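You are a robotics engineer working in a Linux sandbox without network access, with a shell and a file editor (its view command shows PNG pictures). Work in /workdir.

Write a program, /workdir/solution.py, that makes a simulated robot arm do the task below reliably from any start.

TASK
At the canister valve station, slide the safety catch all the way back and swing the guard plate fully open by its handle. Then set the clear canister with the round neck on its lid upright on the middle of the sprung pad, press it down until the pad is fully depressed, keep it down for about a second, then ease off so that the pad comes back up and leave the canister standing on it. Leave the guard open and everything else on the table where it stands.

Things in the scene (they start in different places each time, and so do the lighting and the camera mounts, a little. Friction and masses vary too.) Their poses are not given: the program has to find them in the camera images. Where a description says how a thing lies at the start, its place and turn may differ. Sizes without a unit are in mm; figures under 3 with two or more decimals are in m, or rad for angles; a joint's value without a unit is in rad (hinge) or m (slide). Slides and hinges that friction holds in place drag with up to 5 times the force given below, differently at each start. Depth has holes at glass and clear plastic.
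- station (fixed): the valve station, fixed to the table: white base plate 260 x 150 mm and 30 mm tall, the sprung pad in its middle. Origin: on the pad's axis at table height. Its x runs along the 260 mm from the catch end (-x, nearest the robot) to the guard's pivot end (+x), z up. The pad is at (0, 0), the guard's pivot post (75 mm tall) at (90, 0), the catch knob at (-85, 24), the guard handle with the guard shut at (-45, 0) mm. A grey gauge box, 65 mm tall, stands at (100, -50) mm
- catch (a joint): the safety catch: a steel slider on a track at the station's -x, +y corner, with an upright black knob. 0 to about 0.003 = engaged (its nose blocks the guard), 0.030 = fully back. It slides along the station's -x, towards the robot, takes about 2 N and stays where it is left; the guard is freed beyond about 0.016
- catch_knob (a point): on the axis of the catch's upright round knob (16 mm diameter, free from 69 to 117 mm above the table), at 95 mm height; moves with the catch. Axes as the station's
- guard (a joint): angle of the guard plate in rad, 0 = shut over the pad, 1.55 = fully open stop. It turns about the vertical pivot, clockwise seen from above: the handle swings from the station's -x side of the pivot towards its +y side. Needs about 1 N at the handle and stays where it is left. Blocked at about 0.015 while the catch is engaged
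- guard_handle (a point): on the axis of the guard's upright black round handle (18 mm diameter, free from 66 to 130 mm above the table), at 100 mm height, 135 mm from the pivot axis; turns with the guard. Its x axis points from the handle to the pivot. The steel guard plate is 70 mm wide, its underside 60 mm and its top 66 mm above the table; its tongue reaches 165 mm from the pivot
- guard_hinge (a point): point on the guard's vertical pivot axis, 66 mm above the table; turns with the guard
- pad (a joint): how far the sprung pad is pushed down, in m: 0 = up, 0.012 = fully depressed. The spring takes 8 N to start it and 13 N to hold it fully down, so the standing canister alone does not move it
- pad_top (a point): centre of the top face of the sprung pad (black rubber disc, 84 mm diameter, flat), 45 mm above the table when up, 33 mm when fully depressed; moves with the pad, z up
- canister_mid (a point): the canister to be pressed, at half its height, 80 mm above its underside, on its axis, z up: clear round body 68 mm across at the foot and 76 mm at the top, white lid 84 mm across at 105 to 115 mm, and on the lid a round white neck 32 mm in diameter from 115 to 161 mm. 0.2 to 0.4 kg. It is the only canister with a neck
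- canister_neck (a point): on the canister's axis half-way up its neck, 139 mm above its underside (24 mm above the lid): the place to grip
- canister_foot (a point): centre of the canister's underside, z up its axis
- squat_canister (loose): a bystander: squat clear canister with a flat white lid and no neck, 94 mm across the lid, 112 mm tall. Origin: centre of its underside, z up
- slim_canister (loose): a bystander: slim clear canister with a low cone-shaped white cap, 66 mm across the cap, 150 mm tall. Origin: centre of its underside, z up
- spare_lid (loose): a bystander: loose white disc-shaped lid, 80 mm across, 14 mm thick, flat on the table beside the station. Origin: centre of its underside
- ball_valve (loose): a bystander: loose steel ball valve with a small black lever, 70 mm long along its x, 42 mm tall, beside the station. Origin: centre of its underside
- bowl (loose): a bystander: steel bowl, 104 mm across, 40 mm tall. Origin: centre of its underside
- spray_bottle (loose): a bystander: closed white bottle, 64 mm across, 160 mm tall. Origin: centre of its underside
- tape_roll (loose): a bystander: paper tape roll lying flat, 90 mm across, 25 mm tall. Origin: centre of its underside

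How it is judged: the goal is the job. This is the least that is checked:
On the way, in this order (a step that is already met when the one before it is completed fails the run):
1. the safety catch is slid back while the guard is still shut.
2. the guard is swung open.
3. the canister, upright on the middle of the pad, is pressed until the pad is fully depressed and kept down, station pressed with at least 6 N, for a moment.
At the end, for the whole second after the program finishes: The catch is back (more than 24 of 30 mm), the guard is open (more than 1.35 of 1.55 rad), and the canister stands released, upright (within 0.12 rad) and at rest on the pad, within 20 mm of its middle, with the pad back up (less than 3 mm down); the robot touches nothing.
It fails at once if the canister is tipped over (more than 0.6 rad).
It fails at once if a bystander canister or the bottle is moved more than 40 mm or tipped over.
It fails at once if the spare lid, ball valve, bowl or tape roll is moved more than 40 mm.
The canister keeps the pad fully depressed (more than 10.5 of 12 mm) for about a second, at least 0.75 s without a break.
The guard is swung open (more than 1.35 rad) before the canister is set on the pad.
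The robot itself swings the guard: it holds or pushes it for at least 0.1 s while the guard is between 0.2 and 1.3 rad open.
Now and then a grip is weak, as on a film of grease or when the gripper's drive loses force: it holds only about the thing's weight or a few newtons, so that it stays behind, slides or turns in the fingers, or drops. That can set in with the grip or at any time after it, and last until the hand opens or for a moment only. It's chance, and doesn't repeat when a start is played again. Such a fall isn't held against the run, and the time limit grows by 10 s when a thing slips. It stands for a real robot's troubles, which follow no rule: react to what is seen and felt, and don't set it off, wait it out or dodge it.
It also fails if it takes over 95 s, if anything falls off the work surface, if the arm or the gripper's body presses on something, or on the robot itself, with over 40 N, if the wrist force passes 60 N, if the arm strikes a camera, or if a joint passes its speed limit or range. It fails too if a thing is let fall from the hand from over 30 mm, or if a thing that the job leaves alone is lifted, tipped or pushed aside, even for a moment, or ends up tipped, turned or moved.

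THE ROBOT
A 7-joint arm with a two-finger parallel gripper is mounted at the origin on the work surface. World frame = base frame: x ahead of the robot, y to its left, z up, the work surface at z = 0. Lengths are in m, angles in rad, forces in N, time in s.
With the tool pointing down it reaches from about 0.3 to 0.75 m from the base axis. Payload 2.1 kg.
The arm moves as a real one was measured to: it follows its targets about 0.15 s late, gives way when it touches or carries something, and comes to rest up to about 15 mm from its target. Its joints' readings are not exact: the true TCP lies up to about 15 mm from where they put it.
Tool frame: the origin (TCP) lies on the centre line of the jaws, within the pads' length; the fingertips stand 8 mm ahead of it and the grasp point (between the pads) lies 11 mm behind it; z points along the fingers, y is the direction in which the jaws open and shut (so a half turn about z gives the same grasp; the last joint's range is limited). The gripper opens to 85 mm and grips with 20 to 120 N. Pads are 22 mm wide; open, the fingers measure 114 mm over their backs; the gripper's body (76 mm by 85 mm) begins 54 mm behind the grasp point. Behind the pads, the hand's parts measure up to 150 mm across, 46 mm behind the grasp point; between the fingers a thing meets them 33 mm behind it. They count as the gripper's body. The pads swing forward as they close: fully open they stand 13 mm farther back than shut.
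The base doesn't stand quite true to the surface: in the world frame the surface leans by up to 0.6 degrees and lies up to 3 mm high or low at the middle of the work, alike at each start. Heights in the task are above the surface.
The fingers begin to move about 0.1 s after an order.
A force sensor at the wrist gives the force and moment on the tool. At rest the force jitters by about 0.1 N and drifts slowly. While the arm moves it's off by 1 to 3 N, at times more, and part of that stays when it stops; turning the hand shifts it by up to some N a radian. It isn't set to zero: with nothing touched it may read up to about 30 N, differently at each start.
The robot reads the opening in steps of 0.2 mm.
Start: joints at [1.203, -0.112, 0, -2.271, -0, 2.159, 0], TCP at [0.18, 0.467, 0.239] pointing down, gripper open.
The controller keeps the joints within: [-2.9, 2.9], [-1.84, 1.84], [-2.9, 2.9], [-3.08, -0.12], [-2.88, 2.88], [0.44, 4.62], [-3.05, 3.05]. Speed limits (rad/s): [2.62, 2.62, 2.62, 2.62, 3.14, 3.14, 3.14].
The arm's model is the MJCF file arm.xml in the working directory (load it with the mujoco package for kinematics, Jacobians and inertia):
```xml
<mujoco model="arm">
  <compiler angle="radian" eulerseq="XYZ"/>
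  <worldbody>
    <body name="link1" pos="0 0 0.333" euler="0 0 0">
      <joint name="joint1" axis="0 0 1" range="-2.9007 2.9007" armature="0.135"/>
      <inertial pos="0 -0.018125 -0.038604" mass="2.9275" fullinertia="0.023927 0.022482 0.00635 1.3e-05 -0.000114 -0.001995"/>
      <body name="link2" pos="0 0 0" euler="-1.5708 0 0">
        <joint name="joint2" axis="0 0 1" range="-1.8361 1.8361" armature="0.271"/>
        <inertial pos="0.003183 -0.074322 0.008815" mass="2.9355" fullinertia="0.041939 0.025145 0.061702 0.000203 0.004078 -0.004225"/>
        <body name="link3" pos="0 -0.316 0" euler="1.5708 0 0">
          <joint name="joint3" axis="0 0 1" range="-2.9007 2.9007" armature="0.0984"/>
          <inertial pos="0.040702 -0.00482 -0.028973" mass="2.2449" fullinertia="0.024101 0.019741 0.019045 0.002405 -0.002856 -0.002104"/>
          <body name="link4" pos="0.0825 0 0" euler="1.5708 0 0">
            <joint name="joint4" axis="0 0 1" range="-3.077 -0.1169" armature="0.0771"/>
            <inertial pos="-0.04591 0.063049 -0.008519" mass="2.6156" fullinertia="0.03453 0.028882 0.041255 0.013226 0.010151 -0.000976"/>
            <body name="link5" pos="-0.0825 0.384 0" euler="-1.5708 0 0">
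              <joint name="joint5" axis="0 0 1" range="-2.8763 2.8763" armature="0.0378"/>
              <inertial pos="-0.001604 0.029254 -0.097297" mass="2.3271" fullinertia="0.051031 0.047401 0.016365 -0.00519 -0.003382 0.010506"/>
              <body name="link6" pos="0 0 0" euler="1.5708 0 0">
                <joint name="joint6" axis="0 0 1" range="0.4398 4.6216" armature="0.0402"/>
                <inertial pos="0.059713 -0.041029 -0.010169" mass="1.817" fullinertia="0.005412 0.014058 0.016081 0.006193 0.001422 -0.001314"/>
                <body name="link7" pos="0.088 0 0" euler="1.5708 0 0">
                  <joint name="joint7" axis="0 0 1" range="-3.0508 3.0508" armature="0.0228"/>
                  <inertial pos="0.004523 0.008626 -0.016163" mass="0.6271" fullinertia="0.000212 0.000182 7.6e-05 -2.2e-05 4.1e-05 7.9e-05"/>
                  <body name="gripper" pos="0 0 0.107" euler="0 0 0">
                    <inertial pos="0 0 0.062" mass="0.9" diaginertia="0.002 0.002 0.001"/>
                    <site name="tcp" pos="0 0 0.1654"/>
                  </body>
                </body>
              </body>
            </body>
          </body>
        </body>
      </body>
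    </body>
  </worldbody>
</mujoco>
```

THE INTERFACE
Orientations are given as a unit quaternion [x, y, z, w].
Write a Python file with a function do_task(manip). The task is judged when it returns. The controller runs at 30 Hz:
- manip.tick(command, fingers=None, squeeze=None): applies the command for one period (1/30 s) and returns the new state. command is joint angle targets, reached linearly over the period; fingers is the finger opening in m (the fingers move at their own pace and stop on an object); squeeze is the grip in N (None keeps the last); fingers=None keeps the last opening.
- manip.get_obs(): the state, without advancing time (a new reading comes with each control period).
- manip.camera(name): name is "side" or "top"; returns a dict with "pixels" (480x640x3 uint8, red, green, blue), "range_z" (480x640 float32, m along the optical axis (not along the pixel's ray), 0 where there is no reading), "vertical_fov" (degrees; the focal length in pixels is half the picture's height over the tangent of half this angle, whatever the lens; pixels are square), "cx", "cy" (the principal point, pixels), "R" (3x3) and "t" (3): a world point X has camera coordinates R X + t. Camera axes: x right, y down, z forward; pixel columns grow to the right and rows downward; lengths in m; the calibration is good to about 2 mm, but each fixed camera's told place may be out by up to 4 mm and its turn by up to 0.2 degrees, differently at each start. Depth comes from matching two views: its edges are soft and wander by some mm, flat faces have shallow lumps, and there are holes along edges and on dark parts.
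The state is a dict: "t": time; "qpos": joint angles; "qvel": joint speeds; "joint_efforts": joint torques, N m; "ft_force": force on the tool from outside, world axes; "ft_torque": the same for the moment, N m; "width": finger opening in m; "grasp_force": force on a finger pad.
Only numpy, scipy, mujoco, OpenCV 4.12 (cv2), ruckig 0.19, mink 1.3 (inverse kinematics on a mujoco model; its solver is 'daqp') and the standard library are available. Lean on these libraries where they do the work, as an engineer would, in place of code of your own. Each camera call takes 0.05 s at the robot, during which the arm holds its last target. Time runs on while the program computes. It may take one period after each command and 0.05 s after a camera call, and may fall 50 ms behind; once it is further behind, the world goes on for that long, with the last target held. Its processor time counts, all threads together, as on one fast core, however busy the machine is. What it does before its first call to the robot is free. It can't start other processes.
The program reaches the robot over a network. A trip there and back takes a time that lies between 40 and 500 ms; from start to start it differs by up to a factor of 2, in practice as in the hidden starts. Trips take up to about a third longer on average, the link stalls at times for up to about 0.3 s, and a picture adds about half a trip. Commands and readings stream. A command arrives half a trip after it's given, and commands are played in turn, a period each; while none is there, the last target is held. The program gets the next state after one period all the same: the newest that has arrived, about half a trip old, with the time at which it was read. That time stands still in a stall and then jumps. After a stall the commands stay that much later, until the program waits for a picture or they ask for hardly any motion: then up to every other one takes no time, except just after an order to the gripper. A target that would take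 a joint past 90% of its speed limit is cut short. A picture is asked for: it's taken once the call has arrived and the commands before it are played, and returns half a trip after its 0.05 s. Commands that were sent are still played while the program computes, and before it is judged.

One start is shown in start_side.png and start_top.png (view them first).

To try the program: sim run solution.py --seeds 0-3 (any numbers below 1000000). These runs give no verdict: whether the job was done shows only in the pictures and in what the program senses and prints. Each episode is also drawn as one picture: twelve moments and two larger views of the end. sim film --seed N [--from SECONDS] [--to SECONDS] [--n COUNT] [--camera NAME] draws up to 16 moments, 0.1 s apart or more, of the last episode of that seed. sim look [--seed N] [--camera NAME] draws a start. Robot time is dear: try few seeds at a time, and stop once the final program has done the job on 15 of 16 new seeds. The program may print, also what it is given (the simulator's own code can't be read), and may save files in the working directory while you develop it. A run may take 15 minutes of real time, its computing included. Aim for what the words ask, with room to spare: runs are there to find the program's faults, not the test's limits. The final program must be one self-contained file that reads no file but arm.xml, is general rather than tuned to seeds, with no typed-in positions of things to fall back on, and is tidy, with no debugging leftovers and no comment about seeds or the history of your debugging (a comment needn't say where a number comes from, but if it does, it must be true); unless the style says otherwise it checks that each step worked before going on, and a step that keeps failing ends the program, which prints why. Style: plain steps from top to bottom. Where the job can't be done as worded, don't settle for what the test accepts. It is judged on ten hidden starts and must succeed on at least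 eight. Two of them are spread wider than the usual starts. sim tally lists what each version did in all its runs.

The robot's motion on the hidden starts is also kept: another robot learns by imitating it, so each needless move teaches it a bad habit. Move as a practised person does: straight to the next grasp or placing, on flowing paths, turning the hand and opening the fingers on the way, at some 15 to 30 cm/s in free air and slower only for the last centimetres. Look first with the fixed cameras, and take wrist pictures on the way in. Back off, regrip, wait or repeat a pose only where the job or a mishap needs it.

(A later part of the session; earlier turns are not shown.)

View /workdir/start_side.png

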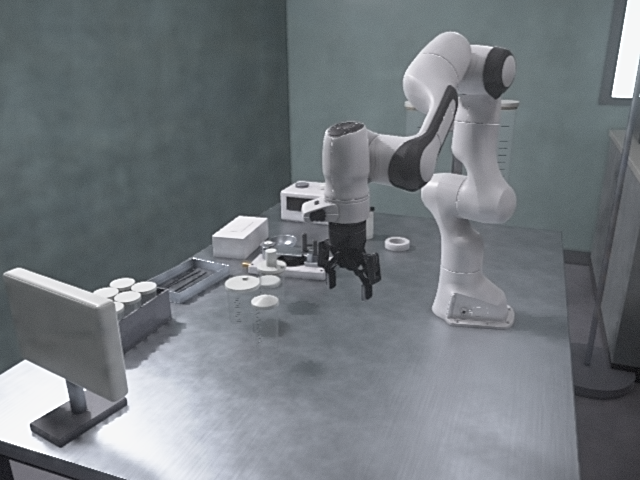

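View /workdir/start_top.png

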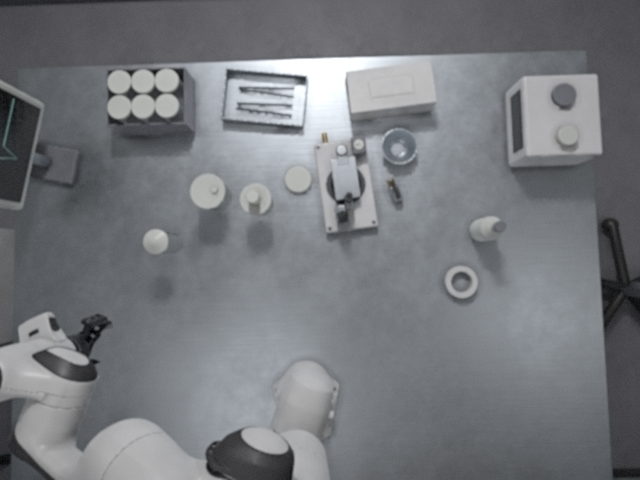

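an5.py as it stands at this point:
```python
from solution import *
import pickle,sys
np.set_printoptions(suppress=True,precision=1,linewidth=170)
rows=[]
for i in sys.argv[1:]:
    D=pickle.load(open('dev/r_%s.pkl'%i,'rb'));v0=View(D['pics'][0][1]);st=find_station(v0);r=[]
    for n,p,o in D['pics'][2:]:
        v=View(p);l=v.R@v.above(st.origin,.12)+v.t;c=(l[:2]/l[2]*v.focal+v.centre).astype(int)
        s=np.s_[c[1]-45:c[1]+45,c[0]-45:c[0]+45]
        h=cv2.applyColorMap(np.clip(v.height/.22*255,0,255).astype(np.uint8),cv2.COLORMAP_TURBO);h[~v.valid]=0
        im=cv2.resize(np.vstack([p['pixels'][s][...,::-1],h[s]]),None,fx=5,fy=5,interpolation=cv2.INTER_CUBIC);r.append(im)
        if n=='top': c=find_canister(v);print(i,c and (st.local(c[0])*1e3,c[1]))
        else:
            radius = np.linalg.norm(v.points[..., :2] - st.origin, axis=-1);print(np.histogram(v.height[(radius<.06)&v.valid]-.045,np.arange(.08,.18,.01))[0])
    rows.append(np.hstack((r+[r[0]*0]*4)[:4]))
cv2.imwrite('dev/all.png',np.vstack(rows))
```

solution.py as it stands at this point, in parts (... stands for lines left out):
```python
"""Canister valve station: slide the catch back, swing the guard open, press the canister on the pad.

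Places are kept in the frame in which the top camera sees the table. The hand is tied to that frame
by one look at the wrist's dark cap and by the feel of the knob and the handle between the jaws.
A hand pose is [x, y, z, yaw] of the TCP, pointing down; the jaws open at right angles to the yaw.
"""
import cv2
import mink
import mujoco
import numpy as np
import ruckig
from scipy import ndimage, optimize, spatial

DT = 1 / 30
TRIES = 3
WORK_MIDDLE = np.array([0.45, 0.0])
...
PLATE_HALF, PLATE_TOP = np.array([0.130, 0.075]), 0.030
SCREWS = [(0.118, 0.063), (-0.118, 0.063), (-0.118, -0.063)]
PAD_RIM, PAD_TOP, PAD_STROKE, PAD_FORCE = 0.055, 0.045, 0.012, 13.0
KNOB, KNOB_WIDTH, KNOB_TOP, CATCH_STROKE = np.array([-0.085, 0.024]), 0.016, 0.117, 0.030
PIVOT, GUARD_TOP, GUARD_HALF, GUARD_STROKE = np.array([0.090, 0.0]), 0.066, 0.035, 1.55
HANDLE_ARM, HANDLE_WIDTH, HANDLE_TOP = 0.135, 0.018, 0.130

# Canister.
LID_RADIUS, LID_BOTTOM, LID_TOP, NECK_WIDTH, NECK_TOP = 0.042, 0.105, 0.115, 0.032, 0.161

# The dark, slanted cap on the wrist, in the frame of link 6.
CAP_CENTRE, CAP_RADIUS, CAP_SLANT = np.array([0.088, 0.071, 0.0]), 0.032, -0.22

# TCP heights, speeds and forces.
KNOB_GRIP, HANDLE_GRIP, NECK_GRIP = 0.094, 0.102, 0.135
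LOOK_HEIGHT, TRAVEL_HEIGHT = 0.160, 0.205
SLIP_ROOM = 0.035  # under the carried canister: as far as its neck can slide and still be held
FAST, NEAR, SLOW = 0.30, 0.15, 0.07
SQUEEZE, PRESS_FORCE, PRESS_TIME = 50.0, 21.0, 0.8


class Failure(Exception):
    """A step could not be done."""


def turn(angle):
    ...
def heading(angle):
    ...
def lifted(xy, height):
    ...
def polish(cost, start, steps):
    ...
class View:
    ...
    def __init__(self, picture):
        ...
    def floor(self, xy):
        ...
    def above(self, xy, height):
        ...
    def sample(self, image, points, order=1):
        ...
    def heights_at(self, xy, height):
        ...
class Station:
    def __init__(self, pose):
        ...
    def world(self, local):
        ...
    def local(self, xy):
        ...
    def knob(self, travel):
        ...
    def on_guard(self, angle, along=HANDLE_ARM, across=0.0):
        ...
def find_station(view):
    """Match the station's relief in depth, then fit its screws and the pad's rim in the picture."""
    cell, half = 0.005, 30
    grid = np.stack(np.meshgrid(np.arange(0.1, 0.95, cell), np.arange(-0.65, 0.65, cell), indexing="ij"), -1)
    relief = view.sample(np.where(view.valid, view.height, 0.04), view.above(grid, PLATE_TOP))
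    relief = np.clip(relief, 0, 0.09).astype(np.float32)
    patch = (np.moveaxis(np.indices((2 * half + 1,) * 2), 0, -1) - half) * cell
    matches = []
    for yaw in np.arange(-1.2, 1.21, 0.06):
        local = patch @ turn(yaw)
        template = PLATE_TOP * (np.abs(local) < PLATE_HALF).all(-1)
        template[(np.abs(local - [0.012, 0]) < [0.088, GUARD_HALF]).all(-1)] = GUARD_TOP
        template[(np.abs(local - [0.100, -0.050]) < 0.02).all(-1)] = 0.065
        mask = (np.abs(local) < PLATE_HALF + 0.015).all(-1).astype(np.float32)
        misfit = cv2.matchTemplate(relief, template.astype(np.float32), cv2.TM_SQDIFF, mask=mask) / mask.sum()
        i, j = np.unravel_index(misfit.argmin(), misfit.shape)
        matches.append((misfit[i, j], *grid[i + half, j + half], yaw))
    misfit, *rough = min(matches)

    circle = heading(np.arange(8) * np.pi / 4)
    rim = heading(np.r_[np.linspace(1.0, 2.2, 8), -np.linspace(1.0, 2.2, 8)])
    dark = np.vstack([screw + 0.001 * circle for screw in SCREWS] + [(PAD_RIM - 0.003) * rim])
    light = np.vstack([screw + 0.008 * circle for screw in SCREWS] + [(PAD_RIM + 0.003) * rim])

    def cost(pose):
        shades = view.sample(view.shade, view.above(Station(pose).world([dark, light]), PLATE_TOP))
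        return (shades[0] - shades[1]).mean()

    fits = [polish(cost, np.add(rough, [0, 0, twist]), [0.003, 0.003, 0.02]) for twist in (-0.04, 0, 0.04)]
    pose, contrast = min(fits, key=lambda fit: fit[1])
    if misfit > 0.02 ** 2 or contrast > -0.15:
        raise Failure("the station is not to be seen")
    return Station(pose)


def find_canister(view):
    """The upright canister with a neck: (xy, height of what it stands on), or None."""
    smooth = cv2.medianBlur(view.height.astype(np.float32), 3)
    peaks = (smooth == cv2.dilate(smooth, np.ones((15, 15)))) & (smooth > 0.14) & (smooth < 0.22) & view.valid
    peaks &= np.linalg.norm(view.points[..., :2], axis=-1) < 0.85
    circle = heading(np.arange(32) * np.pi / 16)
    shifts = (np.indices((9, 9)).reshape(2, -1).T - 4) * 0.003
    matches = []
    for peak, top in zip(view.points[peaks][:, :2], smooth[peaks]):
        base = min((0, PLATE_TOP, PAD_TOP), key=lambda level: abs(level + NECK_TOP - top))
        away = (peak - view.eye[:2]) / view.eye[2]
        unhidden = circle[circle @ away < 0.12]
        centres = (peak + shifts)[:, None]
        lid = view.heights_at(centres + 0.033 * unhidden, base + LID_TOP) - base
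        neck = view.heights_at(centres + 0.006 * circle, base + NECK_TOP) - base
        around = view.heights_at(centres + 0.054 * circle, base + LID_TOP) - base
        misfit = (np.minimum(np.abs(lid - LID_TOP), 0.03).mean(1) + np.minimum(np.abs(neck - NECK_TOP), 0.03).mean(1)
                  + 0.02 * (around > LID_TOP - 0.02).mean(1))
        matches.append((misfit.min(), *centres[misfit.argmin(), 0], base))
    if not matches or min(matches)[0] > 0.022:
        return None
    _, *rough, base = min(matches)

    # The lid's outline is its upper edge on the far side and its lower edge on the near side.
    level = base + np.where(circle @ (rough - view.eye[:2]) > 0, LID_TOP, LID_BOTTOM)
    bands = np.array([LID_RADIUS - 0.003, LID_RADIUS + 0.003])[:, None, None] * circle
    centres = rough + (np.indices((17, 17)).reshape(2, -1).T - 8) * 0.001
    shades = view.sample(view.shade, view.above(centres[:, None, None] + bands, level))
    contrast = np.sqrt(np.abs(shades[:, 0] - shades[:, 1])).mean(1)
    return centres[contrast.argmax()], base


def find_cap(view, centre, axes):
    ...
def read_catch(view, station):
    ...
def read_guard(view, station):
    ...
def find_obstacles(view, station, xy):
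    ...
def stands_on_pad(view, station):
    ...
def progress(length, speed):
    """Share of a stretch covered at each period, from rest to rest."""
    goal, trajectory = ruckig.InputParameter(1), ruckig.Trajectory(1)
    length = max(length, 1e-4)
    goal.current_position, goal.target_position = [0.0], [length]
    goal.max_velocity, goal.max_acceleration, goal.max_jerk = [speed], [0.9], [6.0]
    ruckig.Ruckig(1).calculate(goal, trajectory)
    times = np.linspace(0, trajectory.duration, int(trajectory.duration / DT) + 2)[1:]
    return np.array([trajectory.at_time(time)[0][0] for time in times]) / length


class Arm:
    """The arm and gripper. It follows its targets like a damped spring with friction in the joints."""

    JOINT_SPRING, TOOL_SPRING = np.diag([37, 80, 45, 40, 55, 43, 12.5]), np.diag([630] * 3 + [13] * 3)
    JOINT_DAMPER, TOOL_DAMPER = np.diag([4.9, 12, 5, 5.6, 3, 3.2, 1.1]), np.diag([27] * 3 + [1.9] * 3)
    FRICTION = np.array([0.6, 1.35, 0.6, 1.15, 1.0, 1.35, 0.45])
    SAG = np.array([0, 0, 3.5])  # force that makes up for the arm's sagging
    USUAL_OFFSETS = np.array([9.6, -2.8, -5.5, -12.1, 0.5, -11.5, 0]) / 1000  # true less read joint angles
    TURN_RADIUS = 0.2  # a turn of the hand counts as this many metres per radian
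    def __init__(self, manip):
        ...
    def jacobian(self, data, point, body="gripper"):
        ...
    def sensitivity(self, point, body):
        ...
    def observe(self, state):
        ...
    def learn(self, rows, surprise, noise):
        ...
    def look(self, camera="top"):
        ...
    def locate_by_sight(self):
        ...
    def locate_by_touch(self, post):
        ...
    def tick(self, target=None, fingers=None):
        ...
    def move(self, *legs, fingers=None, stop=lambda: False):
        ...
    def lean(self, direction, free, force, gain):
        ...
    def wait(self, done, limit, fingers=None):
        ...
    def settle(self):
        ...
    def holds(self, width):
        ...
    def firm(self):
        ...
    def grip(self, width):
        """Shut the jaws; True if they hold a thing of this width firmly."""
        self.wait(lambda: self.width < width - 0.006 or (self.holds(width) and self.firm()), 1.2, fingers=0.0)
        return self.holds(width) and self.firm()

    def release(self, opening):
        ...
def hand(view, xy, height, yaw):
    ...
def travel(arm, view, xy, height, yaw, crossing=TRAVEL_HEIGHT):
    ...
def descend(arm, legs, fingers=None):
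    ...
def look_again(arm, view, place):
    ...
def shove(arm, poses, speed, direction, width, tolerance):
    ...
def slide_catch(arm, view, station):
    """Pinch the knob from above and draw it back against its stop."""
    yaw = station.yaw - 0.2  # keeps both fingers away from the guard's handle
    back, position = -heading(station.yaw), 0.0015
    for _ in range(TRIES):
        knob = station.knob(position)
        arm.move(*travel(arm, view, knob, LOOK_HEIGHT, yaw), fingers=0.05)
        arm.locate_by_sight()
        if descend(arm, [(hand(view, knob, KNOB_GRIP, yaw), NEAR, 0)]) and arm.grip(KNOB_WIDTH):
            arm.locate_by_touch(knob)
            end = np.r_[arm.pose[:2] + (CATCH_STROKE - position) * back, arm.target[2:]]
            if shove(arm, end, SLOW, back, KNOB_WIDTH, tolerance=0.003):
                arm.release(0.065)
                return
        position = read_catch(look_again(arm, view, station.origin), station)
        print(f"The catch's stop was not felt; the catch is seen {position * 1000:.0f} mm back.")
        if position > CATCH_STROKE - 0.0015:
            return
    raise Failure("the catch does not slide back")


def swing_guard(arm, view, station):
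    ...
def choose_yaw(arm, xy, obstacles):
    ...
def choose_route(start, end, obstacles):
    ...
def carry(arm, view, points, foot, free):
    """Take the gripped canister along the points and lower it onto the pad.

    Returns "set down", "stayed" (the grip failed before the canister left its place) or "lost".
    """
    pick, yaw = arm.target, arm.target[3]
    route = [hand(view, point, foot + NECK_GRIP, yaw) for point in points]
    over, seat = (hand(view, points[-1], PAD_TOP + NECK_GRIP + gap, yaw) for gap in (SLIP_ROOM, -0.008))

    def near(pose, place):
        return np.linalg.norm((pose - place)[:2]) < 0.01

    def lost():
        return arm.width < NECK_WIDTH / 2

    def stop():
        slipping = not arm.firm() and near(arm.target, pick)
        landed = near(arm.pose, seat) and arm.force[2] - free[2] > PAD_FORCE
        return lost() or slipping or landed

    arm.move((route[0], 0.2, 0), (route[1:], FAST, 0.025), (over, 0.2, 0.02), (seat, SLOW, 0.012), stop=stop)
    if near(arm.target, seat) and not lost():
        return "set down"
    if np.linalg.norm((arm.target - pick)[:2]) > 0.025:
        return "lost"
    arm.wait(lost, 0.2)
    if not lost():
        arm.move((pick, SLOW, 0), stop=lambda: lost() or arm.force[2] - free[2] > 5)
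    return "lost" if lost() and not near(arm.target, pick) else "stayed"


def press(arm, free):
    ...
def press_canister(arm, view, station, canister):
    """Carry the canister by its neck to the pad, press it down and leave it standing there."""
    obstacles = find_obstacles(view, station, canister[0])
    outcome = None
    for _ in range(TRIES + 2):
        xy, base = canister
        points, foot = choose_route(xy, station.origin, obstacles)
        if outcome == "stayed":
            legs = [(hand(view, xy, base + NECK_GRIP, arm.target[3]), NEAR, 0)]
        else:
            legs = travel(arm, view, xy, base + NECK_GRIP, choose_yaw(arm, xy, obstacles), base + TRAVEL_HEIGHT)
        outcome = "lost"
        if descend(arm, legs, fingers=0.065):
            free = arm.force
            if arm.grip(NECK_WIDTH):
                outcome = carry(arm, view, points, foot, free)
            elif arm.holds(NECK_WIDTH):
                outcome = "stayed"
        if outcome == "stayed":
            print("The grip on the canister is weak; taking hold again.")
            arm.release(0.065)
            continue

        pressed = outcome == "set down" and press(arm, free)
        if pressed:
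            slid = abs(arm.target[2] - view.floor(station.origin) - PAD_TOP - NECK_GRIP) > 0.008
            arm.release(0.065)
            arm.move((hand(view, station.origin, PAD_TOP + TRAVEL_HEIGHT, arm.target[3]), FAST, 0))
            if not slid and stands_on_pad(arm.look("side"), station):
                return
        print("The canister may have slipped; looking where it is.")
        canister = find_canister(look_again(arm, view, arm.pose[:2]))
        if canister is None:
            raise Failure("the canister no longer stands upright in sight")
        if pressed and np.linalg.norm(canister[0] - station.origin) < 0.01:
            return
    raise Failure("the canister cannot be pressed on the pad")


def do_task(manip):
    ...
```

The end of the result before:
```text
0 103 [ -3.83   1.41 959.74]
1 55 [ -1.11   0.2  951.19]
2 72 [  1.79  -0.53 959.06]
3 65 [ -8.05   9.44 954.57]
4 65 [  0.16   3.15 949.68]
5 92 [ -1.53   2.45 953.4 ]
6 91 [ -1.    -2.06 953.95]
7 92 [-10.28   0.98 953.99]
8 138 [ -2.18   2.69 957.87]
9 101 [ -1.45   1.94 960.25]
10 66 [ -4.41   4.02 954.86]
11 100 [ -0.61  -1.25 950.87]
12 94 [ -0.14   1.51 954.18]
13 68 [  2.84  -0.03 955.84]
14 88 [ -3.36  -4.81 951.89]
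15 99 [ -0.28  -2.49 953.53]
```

```bash
cd /workdir; python - <<'E'
s=open('/workdir/solution.py').read()
def rep(a,b):
    global s
    assert s.count(a)==1,a
    s=s.replace(a,b)
rep("[9.6, -2.8, -5.5, -12.1, 0.5, -11.5, 0]","[12.3, -2.5, -8.5, -13.0, 2.0, -11.6, 0]")
rep("0.088, 0.071, 0.0","0.088, 0.072, 0.0")
rep("50.0, 21.0, 0.8","50.0, 21.0, 0.65")
rep("(CATCH_STROKE - position) * back","(CATCH_STROKE - position + 0.005) * back")
rep("KNOB_WIDTH, tolerance=0.003","KNOB_WIDTH, tolerance=0.008")
open('/workdir/solution.py','w').write(s)
E
sim run wrap.py --seeds 10-17 | grep -v drawn
```

```text
seed 10: ran (24.0 s, 0.42 s of it while the program computed)
  peaks (forces smoothed over 0.04 s; joint_speed as a share of its limit): {'wrist_N': 24.28, 'joint_speed': 0.6}
  printed:
    Done: catch back, guard open, canister pressed and standing on the pad.
     learn [ 1.7 -2.8 -0.5] [0.8] [0.3] [-1.9]
     down 1.19 s, rise 13.4, min grasp []
     END t=20.3 catch 30 guard 1.52 (array([-5.2,  2.7]), 0.045) id 5483
seed 11: ran (23.02 s, 0.47 s of it while the program computed)
  peaks (forces smoothed over 0.04 s; joint_speed as a share of its limit): {'wrist_N': 21.92, 'joint_speed': 0.6}
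  printed:
    Done: catch back, guard open, canister pressed and standing on the pad.
     learn [-2.2 -1.6  1. ] [-0.7] [-0.8] [-3.5]
     down 1.19 s, rise 12.7, min grasp [4.7]
     END t=19.4 catch 30 guard 1.50 (array([-5.5,  2. ]), 0.045) id 5314
seed 12: ran (21.27 s, 0.43 s of it while the program computed)
  peaks (forces smoothed over 0.04 s; joint_speed as a share of its limit): {'wrist_N': 20.94, 'joint_speed': 0.58}
  printed:
    Done: catch back, guard open, canister pressed and standing on the pad.
     learn [ 1.6  0.  -0. ] [2.2] [-1.1] [-0.8]
     down 1.19 s, rise 13.6, min grasp [4.3, 7.3]
     END t=17.6 catch 30 guard 1.49 (array([-7. , -0.3]), 0.045) id 5658
seed 13: ran (23.76 s, 0.45 s of it while the program computed)
  peaks (forces smoothed over 0.04 s; joint_speed as a share of its limit): {'wrist_N': 24.37, 'joint_speed': 0.61}
  printed:
    Done: catch back, guard open, canister pressed and standing on the pad.
     learn [3.  0.7 1.4] [0.] [-1.2] [-0.7]
     down 1.37 s, rise 13.2, min grasp [4.5]
     END t=19.9 catch 30 guard 1.52 (array([-4.2,  2.7]), 0.045) id 5219
seed 14: ran (24.08 s, 0.41 s of it while the program computed)
  peaks (forces smoothed over 0.04 s; joint_speed as a share of its limit): {'wrist_N': 24.29, 'joint_speed': 0.63}
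  printed:
    Done: catch back, guard open, canister pressed and standing on the pad.
     learn [-0.5  2.7  1.4] [-0.3] [-0.5] [-3.1]
     down 1.27 s, rise 12.6, min grasp [5.0]
     END t=20.1 catch 30 guard 1.52 (array([-2.2,  3.3]), 0.045) id 4621
seed 15: ran (23.14 s, 0.44 s of it while the program computed)
  peaks (forces smoothed over 0.04 s; joint_speed as a share of its limit): {'wrist_N': 24.02, 'joint_speed': 0.59}
  printed:
    Done: catch back, guard open, canister pressed and standing on the pad.
     learn [0.8 0.  0.1] [1.6] [-0.4] [-2.8]
     down 1.27 s, rise 13.7, min grasp [4.6, 13.1]
     END t=19.4 catch 30 guard 1.53 (array([-3. ,  2.2]), 0.045) id 5832
seed 16: ran (23.86 s, 0.43 s of it while the program computed)
  peaks (forces smoothed over 0.04 s; joint_speed as a share of its limit): {'wrist_N': 23.54, 'joint_speed': 0.62}
  printed:
    Done: catch back, guard open, canister pressed and standing on the pad.
     learn [-1.4 -3.9  1.2] [-0.5] [0.1] [-1.]
     down 1.17 s, rise 12.6, min grasp [5.0]
     END t=20.2 catch 30 guard 1.52 (array([-5.5,  4.6]), 0.045) id 5254
seed 17: ran (23.6 s, 0.41 s of it while the program computed)
  peaks (forces smoothed over 0.04 s; joint_speed as a share of its limit): {'wrist_N': 23.54, 'joint_speed': 0.61}
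  printed:
    Done: catch back, guard open, canister pressed and standing on the pad.
     learn [-2.4  2.8 -0.1] [1.] [0.7] [-2.9]
     down 1.27 s, rise 13.1, min grasp [4.8]
     END t=19.9 catch 30 guard 1.51 (array([-5.7,  3. ]), 0.045) id 5319
8 run
```

```bash
cd /workdir; cat > an9.py <<'E'
from solution import *
import pickle,sys
ims=[]
for f in sys.argv[1:]:
    D=pickle.load(open('dev/r_%s.pkl'%f,'rb'));st=find_station(View(D['pics'][0][1]));v=View(D['pics'][-1][1])
    a,b=np.meshgrid(np.arange(.19,-.03,-.0005),np.arange(-.06,.0601,.0005),indexing='ij')
    im=np.exp(v.sample(v.shade,v.above(st.on_guard(1.55,a,b),.066)));im=np.dstack([((im-im.min())/np.ptp(im)*255).astype(np.uint8)]*3)
    for x in(50,120,190): im[::6,x]=(0,0,255)
    ims.append(im)
    L=D['log'];e=[e for e in D['ev'] if e[0]=='release'][1][3];on=heading(st.yaw)
    print(f,[(round((l[1][:2]-st.on_guard(1.55))@on*1e3,1),round(l[3]['width']*1e3)) for l in L[e-14:e+6:2]])
cv2.imwrite('dev/all.png',np.hstack(ims))
E
python an9.py 5483 5314 5658 5219 4621 5832 5319 | sed 's/np.float64//g'
```

View /workdir/dev/all.png

```text
5483 [((2.0), 17), ((1.3), 17), ((1.4), 17), ((1.5), 17), ((1.6), 17), ((1.5), 17), ((1.3), 21), ((1.7), 32), ((1.6), 41), ((1.6), 50)]
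5314 [((2.2), 17), ((2.4), 17), ((2.5), 17), ((2.6), 17), ((2.7), 17), ((2.6), 17), ((2.2), 19), ((2.9), 29), ((2.9), 40), ((2.9), 49)]
5658 [((-2.3), 17), ((1.0), 17), ((0.3), 17), ((0.3), 17), ((0.4), 17), ((0.4), 17), ((0.3), 22), ((0.3), 30), ((0.3), 41), ((0.3), 50)]
5219 [((0.8), 17), ((0.6), 17), ((0.7), 17), ((0.8), 17), ((0.9), 17), ((0.8), 17), ((1.0), 24), ((1.5), 34), ((1.5), 44), ((1.5), 50)]
4621 [((3.1), 17), ((2.0), 17), ((2.1), 17), ((2.2), 17), ((2.3), 17), ((2.2), 17), ((2.2), 23), ((2.7), 33), ((2.6), 43), ((2.4), 50)]
5832 [((1.5), 17), ((1.5), 17), ((1.5), 17), ((1.6), 17), ((1.7), 17), ((1.7), 17), ((1.6), 24), ((1.3), 35), ((1.1), 45), ((1.1), 50)]
5319 [((3.0), 17), ((1.9), 17), ((2.0), 17), ((2.1), 17), ((2.2), 17), ((2.1), 17), ((1.9), 21), ((2.2), 32), ((2.2), 43), ((2.2), 50)]
```

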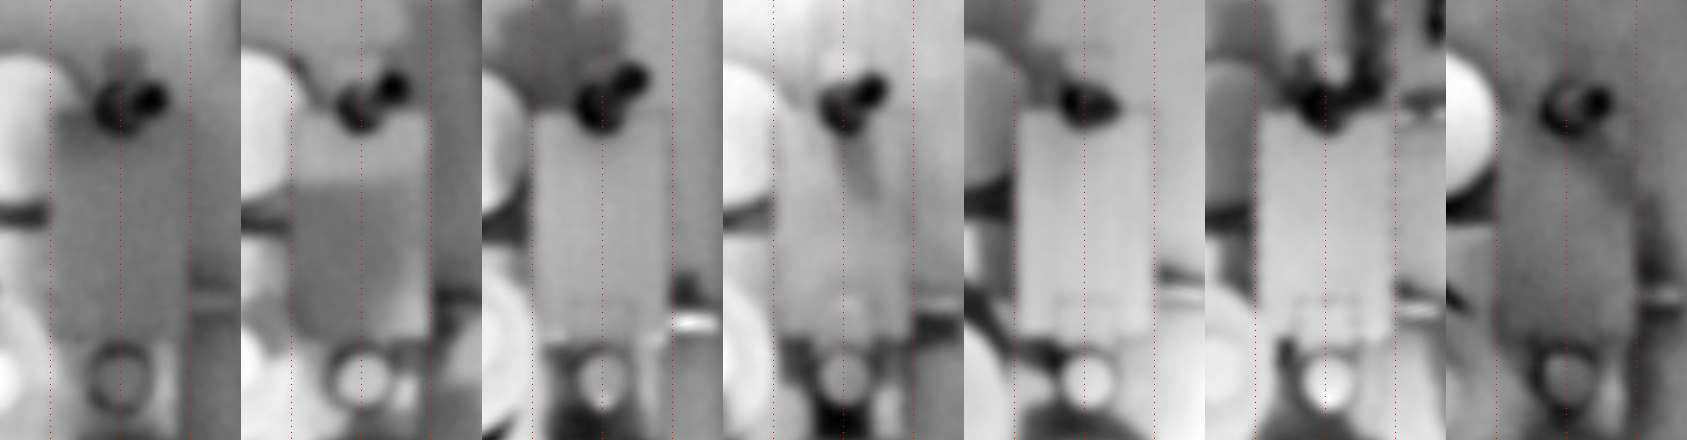

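```bash
cd /workdir; mk(){ cp wrap.py $1; cat >> $1 <<E

FAULT=$2  # grip number -> (ticks after the grip, ticks open)
_i=M.__init__
def init(s,m):
    _i(s,m);S=dict(n=0,k=-1,held=False,f=None,w=0)
    def tick(q,f=None,sq=None):
        if f is not None: S['f']=f
        o=m.get_obs()
        if S['f']!=0: S['held']=False
        elif not S['held'] and o['grasp_force']>25: S.update(held=True,n=S['n']+1,k=0,w=o['width'])
        S['k']+=1;a,b=FAULT.get(S['n'],(1e9,0))
        return m.tick(q,S['w']+.003 if S['held'] and a<=S['k']<a+b else S['f'],sq)
    s.tick=tick
M.__init__=init
E
}; mk faultA.py "{1:(6,40),3:(20,14),4:(3,40),5:(3,40)}"; mk faultC.py "{3:(32,12)}"; sim run faultA.py --seeds 18-19 | grep -v drawn; sim run faultC.py --seeds 20-23
```

```text
seed 18: ran (35.93 s, 0.45 s of it while the program computed)
  peaks (forces smoothed over 0.04 s; joint_speed as a share of its limit): {'wrist_N': 22.01, 'joint_speed': 0.62}
  printed:
    The catch's stop was not felt; the catch is seen 19 mm back.
    The grip on the canister is weak; taking hold again.
    The grip on the canister is weak; taking hold again.
    Done: catch back, guard open, canister pressed and standing on the pad.
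     learn [ 1.6 -0.4  0.2] [1.1] [ 0.4 -0.  -0.6] [0.1] [0.3] [-2.4]
     down 1.22 s, rise 13.4, min grasp [5.0, 5.5, 5.6, 5.7, 15.8, 15.9, 16.0, 16.1, 16.2, 23.3]
     END t=32.3 catch 30 guard 1.51 (array([-5.4,  5.2]), 0.045) id 4884
seed 19: ran (36.38 s, 0.41 s of it while the program computed)
  peaks (forces smoothed over 0.04 s; joint_speed as a share of its limit): {'wrist_N': 25.32, 'joint_speed': 0.57}
  printed:
    The catch's stop was not felt; the catch is seen 2 mm back.
    The grip on the canister is weak; taking hold again.
    The grip on the canister is weak; taking hold again.
    Done: catch back, guard open, canister pressed and standing on the pad.
     learn [ 3.6  2.  -0.1] [1.5] [ 0.2  0.1 -1.3] [1.1] [-0.8] [-3.1]
     down 1.20 s, rise 12.8, min grasp [4.7, 11.6, 16.1, 16.2, 16.3, 16.4, 16.5, 22.8]
     END t=32.8 catch 30 guard 1.52 (array([-6.5,  3.3]), 0.045) id 5600
2 run
seed 20: ran (19.62 s, 0.45 s of it while the program computed)
  peaks (forces smoothed over 0.04 s; joint_speed as a share of its limit): {'wrist_N': 21.51, 'joint_speed': 0.63}
  printed:
    The canister may have slipped; looking where it is.
    Stopped: the canister no longer stands upright in sight.
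     learn [ 1.7 -2.9  3.2] [-2.4] [-1.] [-3.2]
     down 0.23 s, rise 4.9, min grasp [4.9]
     END t=17.0 catch 30 guard 1.51 None id 5007
seed 21: ran (18.56 s, 0.44 s of it while the program computed)
  peaks (forces smoothed over 0.04 s; joint_speed as a share of its limit): {'wrist_N': 10.77, 'joint_speed': 0.59}
  printed:
    The canister may have slipped; looking where it is.
    Stopped: the canister no longer stands upright in sight.
     learn [4.1 2.5 2.3] [2.4] [-0.8] [-1.3]
     down 0.22 s, rise 6.2, min grasp [4.4]
     END t=16.2 catch 30 guard 1.53 None id 5314
seed 22: ran (21.92 s, 0.42 s of it while the program computed)
  peaks (forces smoothed over 0.04 s; joint_speed as a share of its limit): {'wrist_N': 25.21, 'joint_speed': 0.61}
  printed:
    The canister may have slipped; looking where it is.
    Stopped: the canister no longer stands upright in sight.
     learn [-1.4 -3.5  1. ] [1.6] [0.6] [0.3]
     down 0.21 s, rise 5.1, min grasp [6.8]
     END t=19.1 catch 30 guard 1.52 None id 5834
seed 23: ran (21.87 s, 0.42 s of it while the program computed)
  peaks (forces smoothed over 0.04 s; joint_speed as a share of its limit): {'wrist_N': 19.36, 'joint_speed': 0.6}
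  printed:
    The canister may have slipped; looking where it is.
    Stopped: the canister no longer stands upright in sight.
     learn [ 1.2 -4.4  0.2] [0.2] [0.] [-1.1]
     down 0.21 s, rise 4.8, min grasp [4.7]
     END t=18.6 catch 30 guard 1.54 None id 5574
seed 20 drawn, picture: /workdir/pics/film_44_20.png
seed 21 drawn, picture: /workdir/pics/film_44_21.png
seed 22 drawn, picture: /workdir/pics/film_44_22.png
seed 23 drawn, picture: /workdir/pics/film_44_23.png
4 run
```

```bash
cd /workdir; python - <<'E'
import pickle,cv2,numpy as np
from solution import *
r=[]
for f in '5007 5314 5834 5574'.split():
    D=pickle.load(open('dev/r_%s.pkl'%f,'rb'));s=np.s_[90:310,130:420];v=View(D['pics'][-1][1])
    h=cv2.applyColorMap(np.clip(v.height/.2*255,0,255).astype(np.uint8),cv2.COLORMAP_TURBO);h[~v.valid]=0
    r.append(np.vstack([D['pics'][0][1]['pixels'][s][...,::-1],D['pics'][-1][1]['pixels'][s][...,::-1],h[s]]))
cv2.imwrite('dev/all.png',cv2.resize(np.hstack(r),None,fx=1.6,fy=1.6,interpolation=cv2.INTER_CUBIC))
E
sim film --seed 22 --from 14 --to 17 --n 16 --camera side; python show.py 5600 | tail -32
```

View /workdir/dev/all.png

```text
picture: /workdir/pics/part_0_22.png
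grip     4.33-4.76 124 True [ -0.   -1.6  -1.3 -13.3] 14.8 [-0.3  2.2 -4.8] 52.8
move     4.76-5.46 145 True [ 3.6 -0.6 -0.8  1. ] 17.9 [ 0.2 -1.6 -0.2] 0.0
release  6.13-6.43 174 None [-21.    6.3 -11.3  17. ] 26.2 [-1.2 -0.9 -1.2] 0.0
move     6.43-8.43 234 True [ 3.3 -3.2 -0.2  0.9] 69.9 [-0.4 -0.2 -0.6] 0.0
look     8.43-8.58 234 None [ 2.7 -0.6 -0.   0.4] 69.9 [ 0.7 -1.4 -0.3] 0.0
move     8.58-10.28 285 True [-0.4  1.6 -1.2  3.9] 50.0 [-0.2 -2.  -2.3] 0.0
settle   10.28-10.34 287 None [ 0.3  1.6 -3.   3.9] 50.0 [ 0.6 -1.6 -0.8] 0.0
look     10.34-10.49 287 None [ 1.   1.6 -1.8  3.9] 50.0 [ 0.1 -1.5 -0.2] 0.0
move     10.49-11.25 310 True [-0.3  1.8 -1.6  4.2] 50.0 [ 0.8 -1.3 -0.9] 0.0
grip     11.25-11.68 323 True [ 0.3 -1.4 -1.4 -1.7] 14.8 [ 0.9  4.6 -7.3] 52.5
move     11.68-12.38 344 True [20.3 -4.1 -1.8  3.2] 14.8 [ 7.9 -2.4 -3.8] 53.1
release  13.08-13.53 378 None [ 0.9  0.2 -3.1  9.3] 26.9 [-0.3 -1.1 -1. ] 0.0
move     13.53-14.38 404 True [ -9.6   7.   -1.2 -33.2] 65.0 [ 0.7 -1.8  0.1] 0.0
grip     14.38-15.02 423 True [ 4.9 -0.2  0.2  4.3] 17.0 [-2.1 -1.7  1.7] 51.6
move     15.02-16.54 469 True [-33.4   1.4   0.7 218.6] 18.7 [-2.3  0.4  1.8] 1.9
release  17.38-17.95 511 None [  1.7  -0.1   1.8 -15.9] 29.1 [-0.7 -2.7  0.6] 0.0
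move     17.95-20.38 584 True [-1.8 -2.5 30.   1. ] 65.0 [-0.8 -0.8  1.3] 0.0
grip     20.38-21.05 604 True [ 0.9 -0.9 -1.4  1.2] 30.9 [-0.6 -2.1 -2.4] 49.4
move     21.05-21.62 621 False [  3.    0.5 -56.1   1.7] 34.0 [-1.  -2.2 -2.9] 0.3
move     21.82-22.92 660 False [ 1.3 -0.5 23.   2.1] 30.0 [-1.6 -4.4 12.1] 50.8
release  22.92-23.42 675 None [-1.8 -2.1 16.   2.3] 42.1 [-0.7 -1.6  1. ] 0.0
move     23.42-23.58 680 True [-3.9 -3.2 -0.9  2.4] 64.7 [-1.1 -2.3 -2.4] 0.0
grip     23.58-24.19 698 True [-1.  -1.6 -0.2  2.5] 31.1 [ 0.3 -1.9 -2.9] 49.6
move     24.19-24.72 714 False [  2.1   0.1 -49.2   2.6] 34.1 [-0.5 -2.8 -3.3] 0.3
move     24.92-25.03 725 False [2.2 0.2 7.  2.5] 34.1 [-1.5 -2.1  3.2] 0.0
release  25.03-25.55 739 None [-0.6 -1.3  0.9  2.5] 46.1 [-0.9 -1.9  0. ] 0.0
move     25.55-26.25 760 True [-2.  -2.1 15.   2.6] 65.0 [-1.  -2.3 -1. ] 0.0
grip     26.25-26.81 777 True [ 0.8 -0.5 -1.5  2.7] 30.9 [ 0.2 -1.6 -1.9] 49.7
move     26.81-29.42 855 True [-2.3  1.7  7.   3.4] 30.9 [-2.1 -1.8  0.1] 50.2
release  31.58-31.89 929 None [-2.2  1.6  2.3  3.3] 39.3 [-0.7 -1.8 -0.2] 0.0
move     31.89-32.65 952 True [2.  1.2 1.9 3.1] 65.0 [-0.8 -1.9  1.7] 0.0
look     32.65-32.79 952 None [1.4 1.3 3.1 3.1] 65.0 [-0.7 -1.5 -0.1] 0.0
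```

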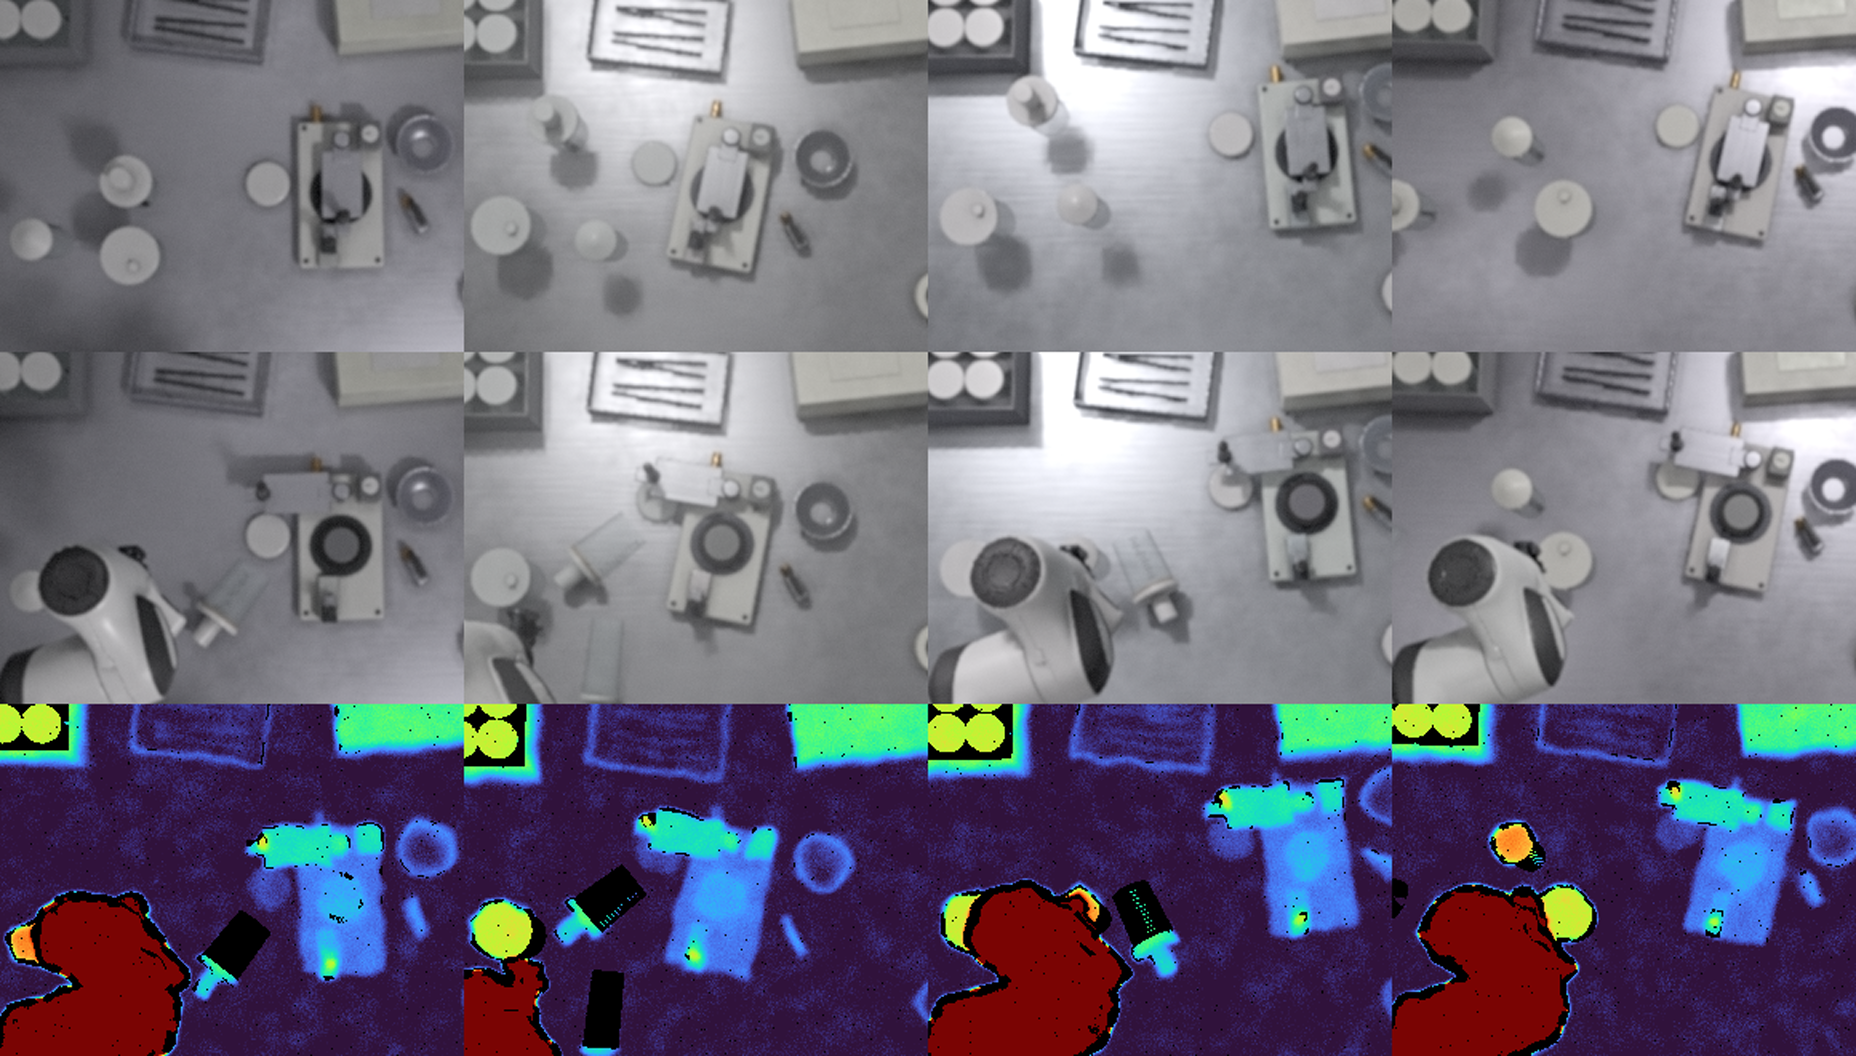

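```bash
cd /workdir; python - <<'E'
s=open('/workdir/solution.py').read()
def rep(a,b,n=1):
    global s
    assert s.count(a)==n,a
    s=s.replace(a,b)
rep("arm.force[2] - free[2] > 5)","arm.force[2] - free[2] > 10)")
rep('''of this width firmly."""''','''of this width."""''')
rep("        return self.holds(width) and self.firm()\n","        return self.holds(width)\n")
rep('''            elif arm.holds(NECK_WIDTH):
                outcome = "stayed"
''','')
rep("descend(","approach(",4)
rep('''    for peak, top in zip(view.points[peaks][:, :2], smooth[peaks]):
        base = min((0, PLATE_TOP, PAD_TOP), key=lambda level: abs(level + NECK_TOP - top))
''','''    for peak, base in itertools.product(view.points[peaks][:, :2], (0, PLATE_TOP, PAD_TOP)):
''')
rep("import cv2\n","import itertools\n\nimport cv2\n")
open('/workdir/solution.py','w').write(s)
E
cat > cap1.py <<'E'
import pickle,os
def do_task(m): pickle.dump(m.camera('top'),open('dev/t_%s.pkl'%os.urandom(3).hex(),'wb'))
E
sim run cap1.py --seeds 100-139 | tail -1
cat > tp2.py <<'E'
import pickle,glob,time
s=open('solution.py').read().replace("    if misfit > 0.02 ** 2","    I.extend([misfit**.5*1e3,contrast])\n    if misfit > 0.02 ** 2").replace("    if not matches or","    b=min(matches);I.extend([len(matches),b[0]*1e3,min([m[0] for m in matches if np.hypot(m[1]-b[1],m[2]-b[2])>.03]+[1])*1e3])\n    if not matches or")
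exec(s);np.set_printoptions(suppress=True,precision=2,linewidth=170)
P=[pickle.load(open(f,'rb')) for f in glob.glob('dev/t_*.pkl')]+[pickle.load(open(f,'rb'))['top'][0] for f in glob.glob('dev/s*.pkl')];R=[]
for p in P:
    I=[];t=time.process_time();v=View(p);st=find_station(v);c=find_canister(v);t=time.process_time()-t;ob=find_obstacles(v,st,c[0]);pts,foot=choose_route(c[0],st.origin,ob)
    tall=ob[ob[:,2]>.09]
    R.append(I+[*st.origin,st.yaw,*c[0],np.hypot(*c[0]),c[1],foot,np.linalg.norm(tall[:,:2]-c[0],axis=1).min()*1e3,read_catch(v,st)*1e3,read_guard(v,st),t])
R=np.array(R);print('misfit contrast n best second sx sy yaw cx cy r base foot nearest catch guard cpu');print(R.min(0));print(np.median(R,0));print(R.max(0));print(np.sort(R[:,3]),np.sort(R[:,-3]))
for f in glob.glob('dev/r_*.pkl'):
    D=pickle.load(open(f,'rb'));v=View(D['pics'][0][1]);st=Station(np.r_[D['log'][-1][0][:2],0]);e=[e for e in D['ev'] if e[0]=='release'][-1]
    print(round((D['log'][e[3]-1][0][2]-v.floor(st.origin)-PAD_TOP-NECK_GRIP)*1e3,1),end=' ')
E
python tp2.py
```

```text
40 run
misfit contrast n best second sx sy yaw cx cy r base foot nearest catch guard cpu
[11.3  -0.53  9.    3.11 22.23  0.45 -0.32 -0.24  0.38  0.07  0.43  0.    0.08 71.29  0.    0.    0.17]
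[ 12.35  -0.42  15.     5.49  27.87   0.54  -0.17  -0.03   0.52   0.24   0.6    0.     0.08 109.92   2.     0.     0.18]
[ 13.12  -0.31  30.    13.04  32.64   0.6    0.05   0.24   0.67   0.48   0.72   0.     0.19 275.04   7.     0.06   0.2 ]
[ 3.11  3.69  3.82  3.82  3.83  4.16  4.26  4.3   4.38  4.46  4.48  4.56  4.58  4.64  4.65  4.69  4.96  5.    5.03  5.15  5.26  5.27  5.28  5.29  5.31  5.38  5.39  5.4
  5.58  5.59  5.69  5.77  5.82  5.85  6.    6.09  6.14  6.17  6.26  6.51  6.52  6.6   6.88  6.98  7.13  7.29  7.34  7.52  7.62  7.77  7.84  8.13  8.36 10.79 11.02 13.04] [0. 0. 0. 1. 1. 1. 1. 1. 1. 1. 1. 1. 1. 1. 1. 2. 2. 2. 2. 2. 2. 2. 2. 2. 2. 2. 2. 2. 2. 2. 2. 2. 2. 2. 2. 2. 2. 2. 2. 2. 3. 3. 3. 3. 3. 3. 4. 4. 4. 4. 4. 5. 5. 6. 6. 7.]
-4.8 4.6 2.0 39.0 -3.8 -3.8 -4.7 -2.2 -4.5 24.0 0.8 108.6 37.5 1.2 -2.7 38.7 -3.4 -5.4 -6.1 -3.5 0.8 -3.9 -5.4
```

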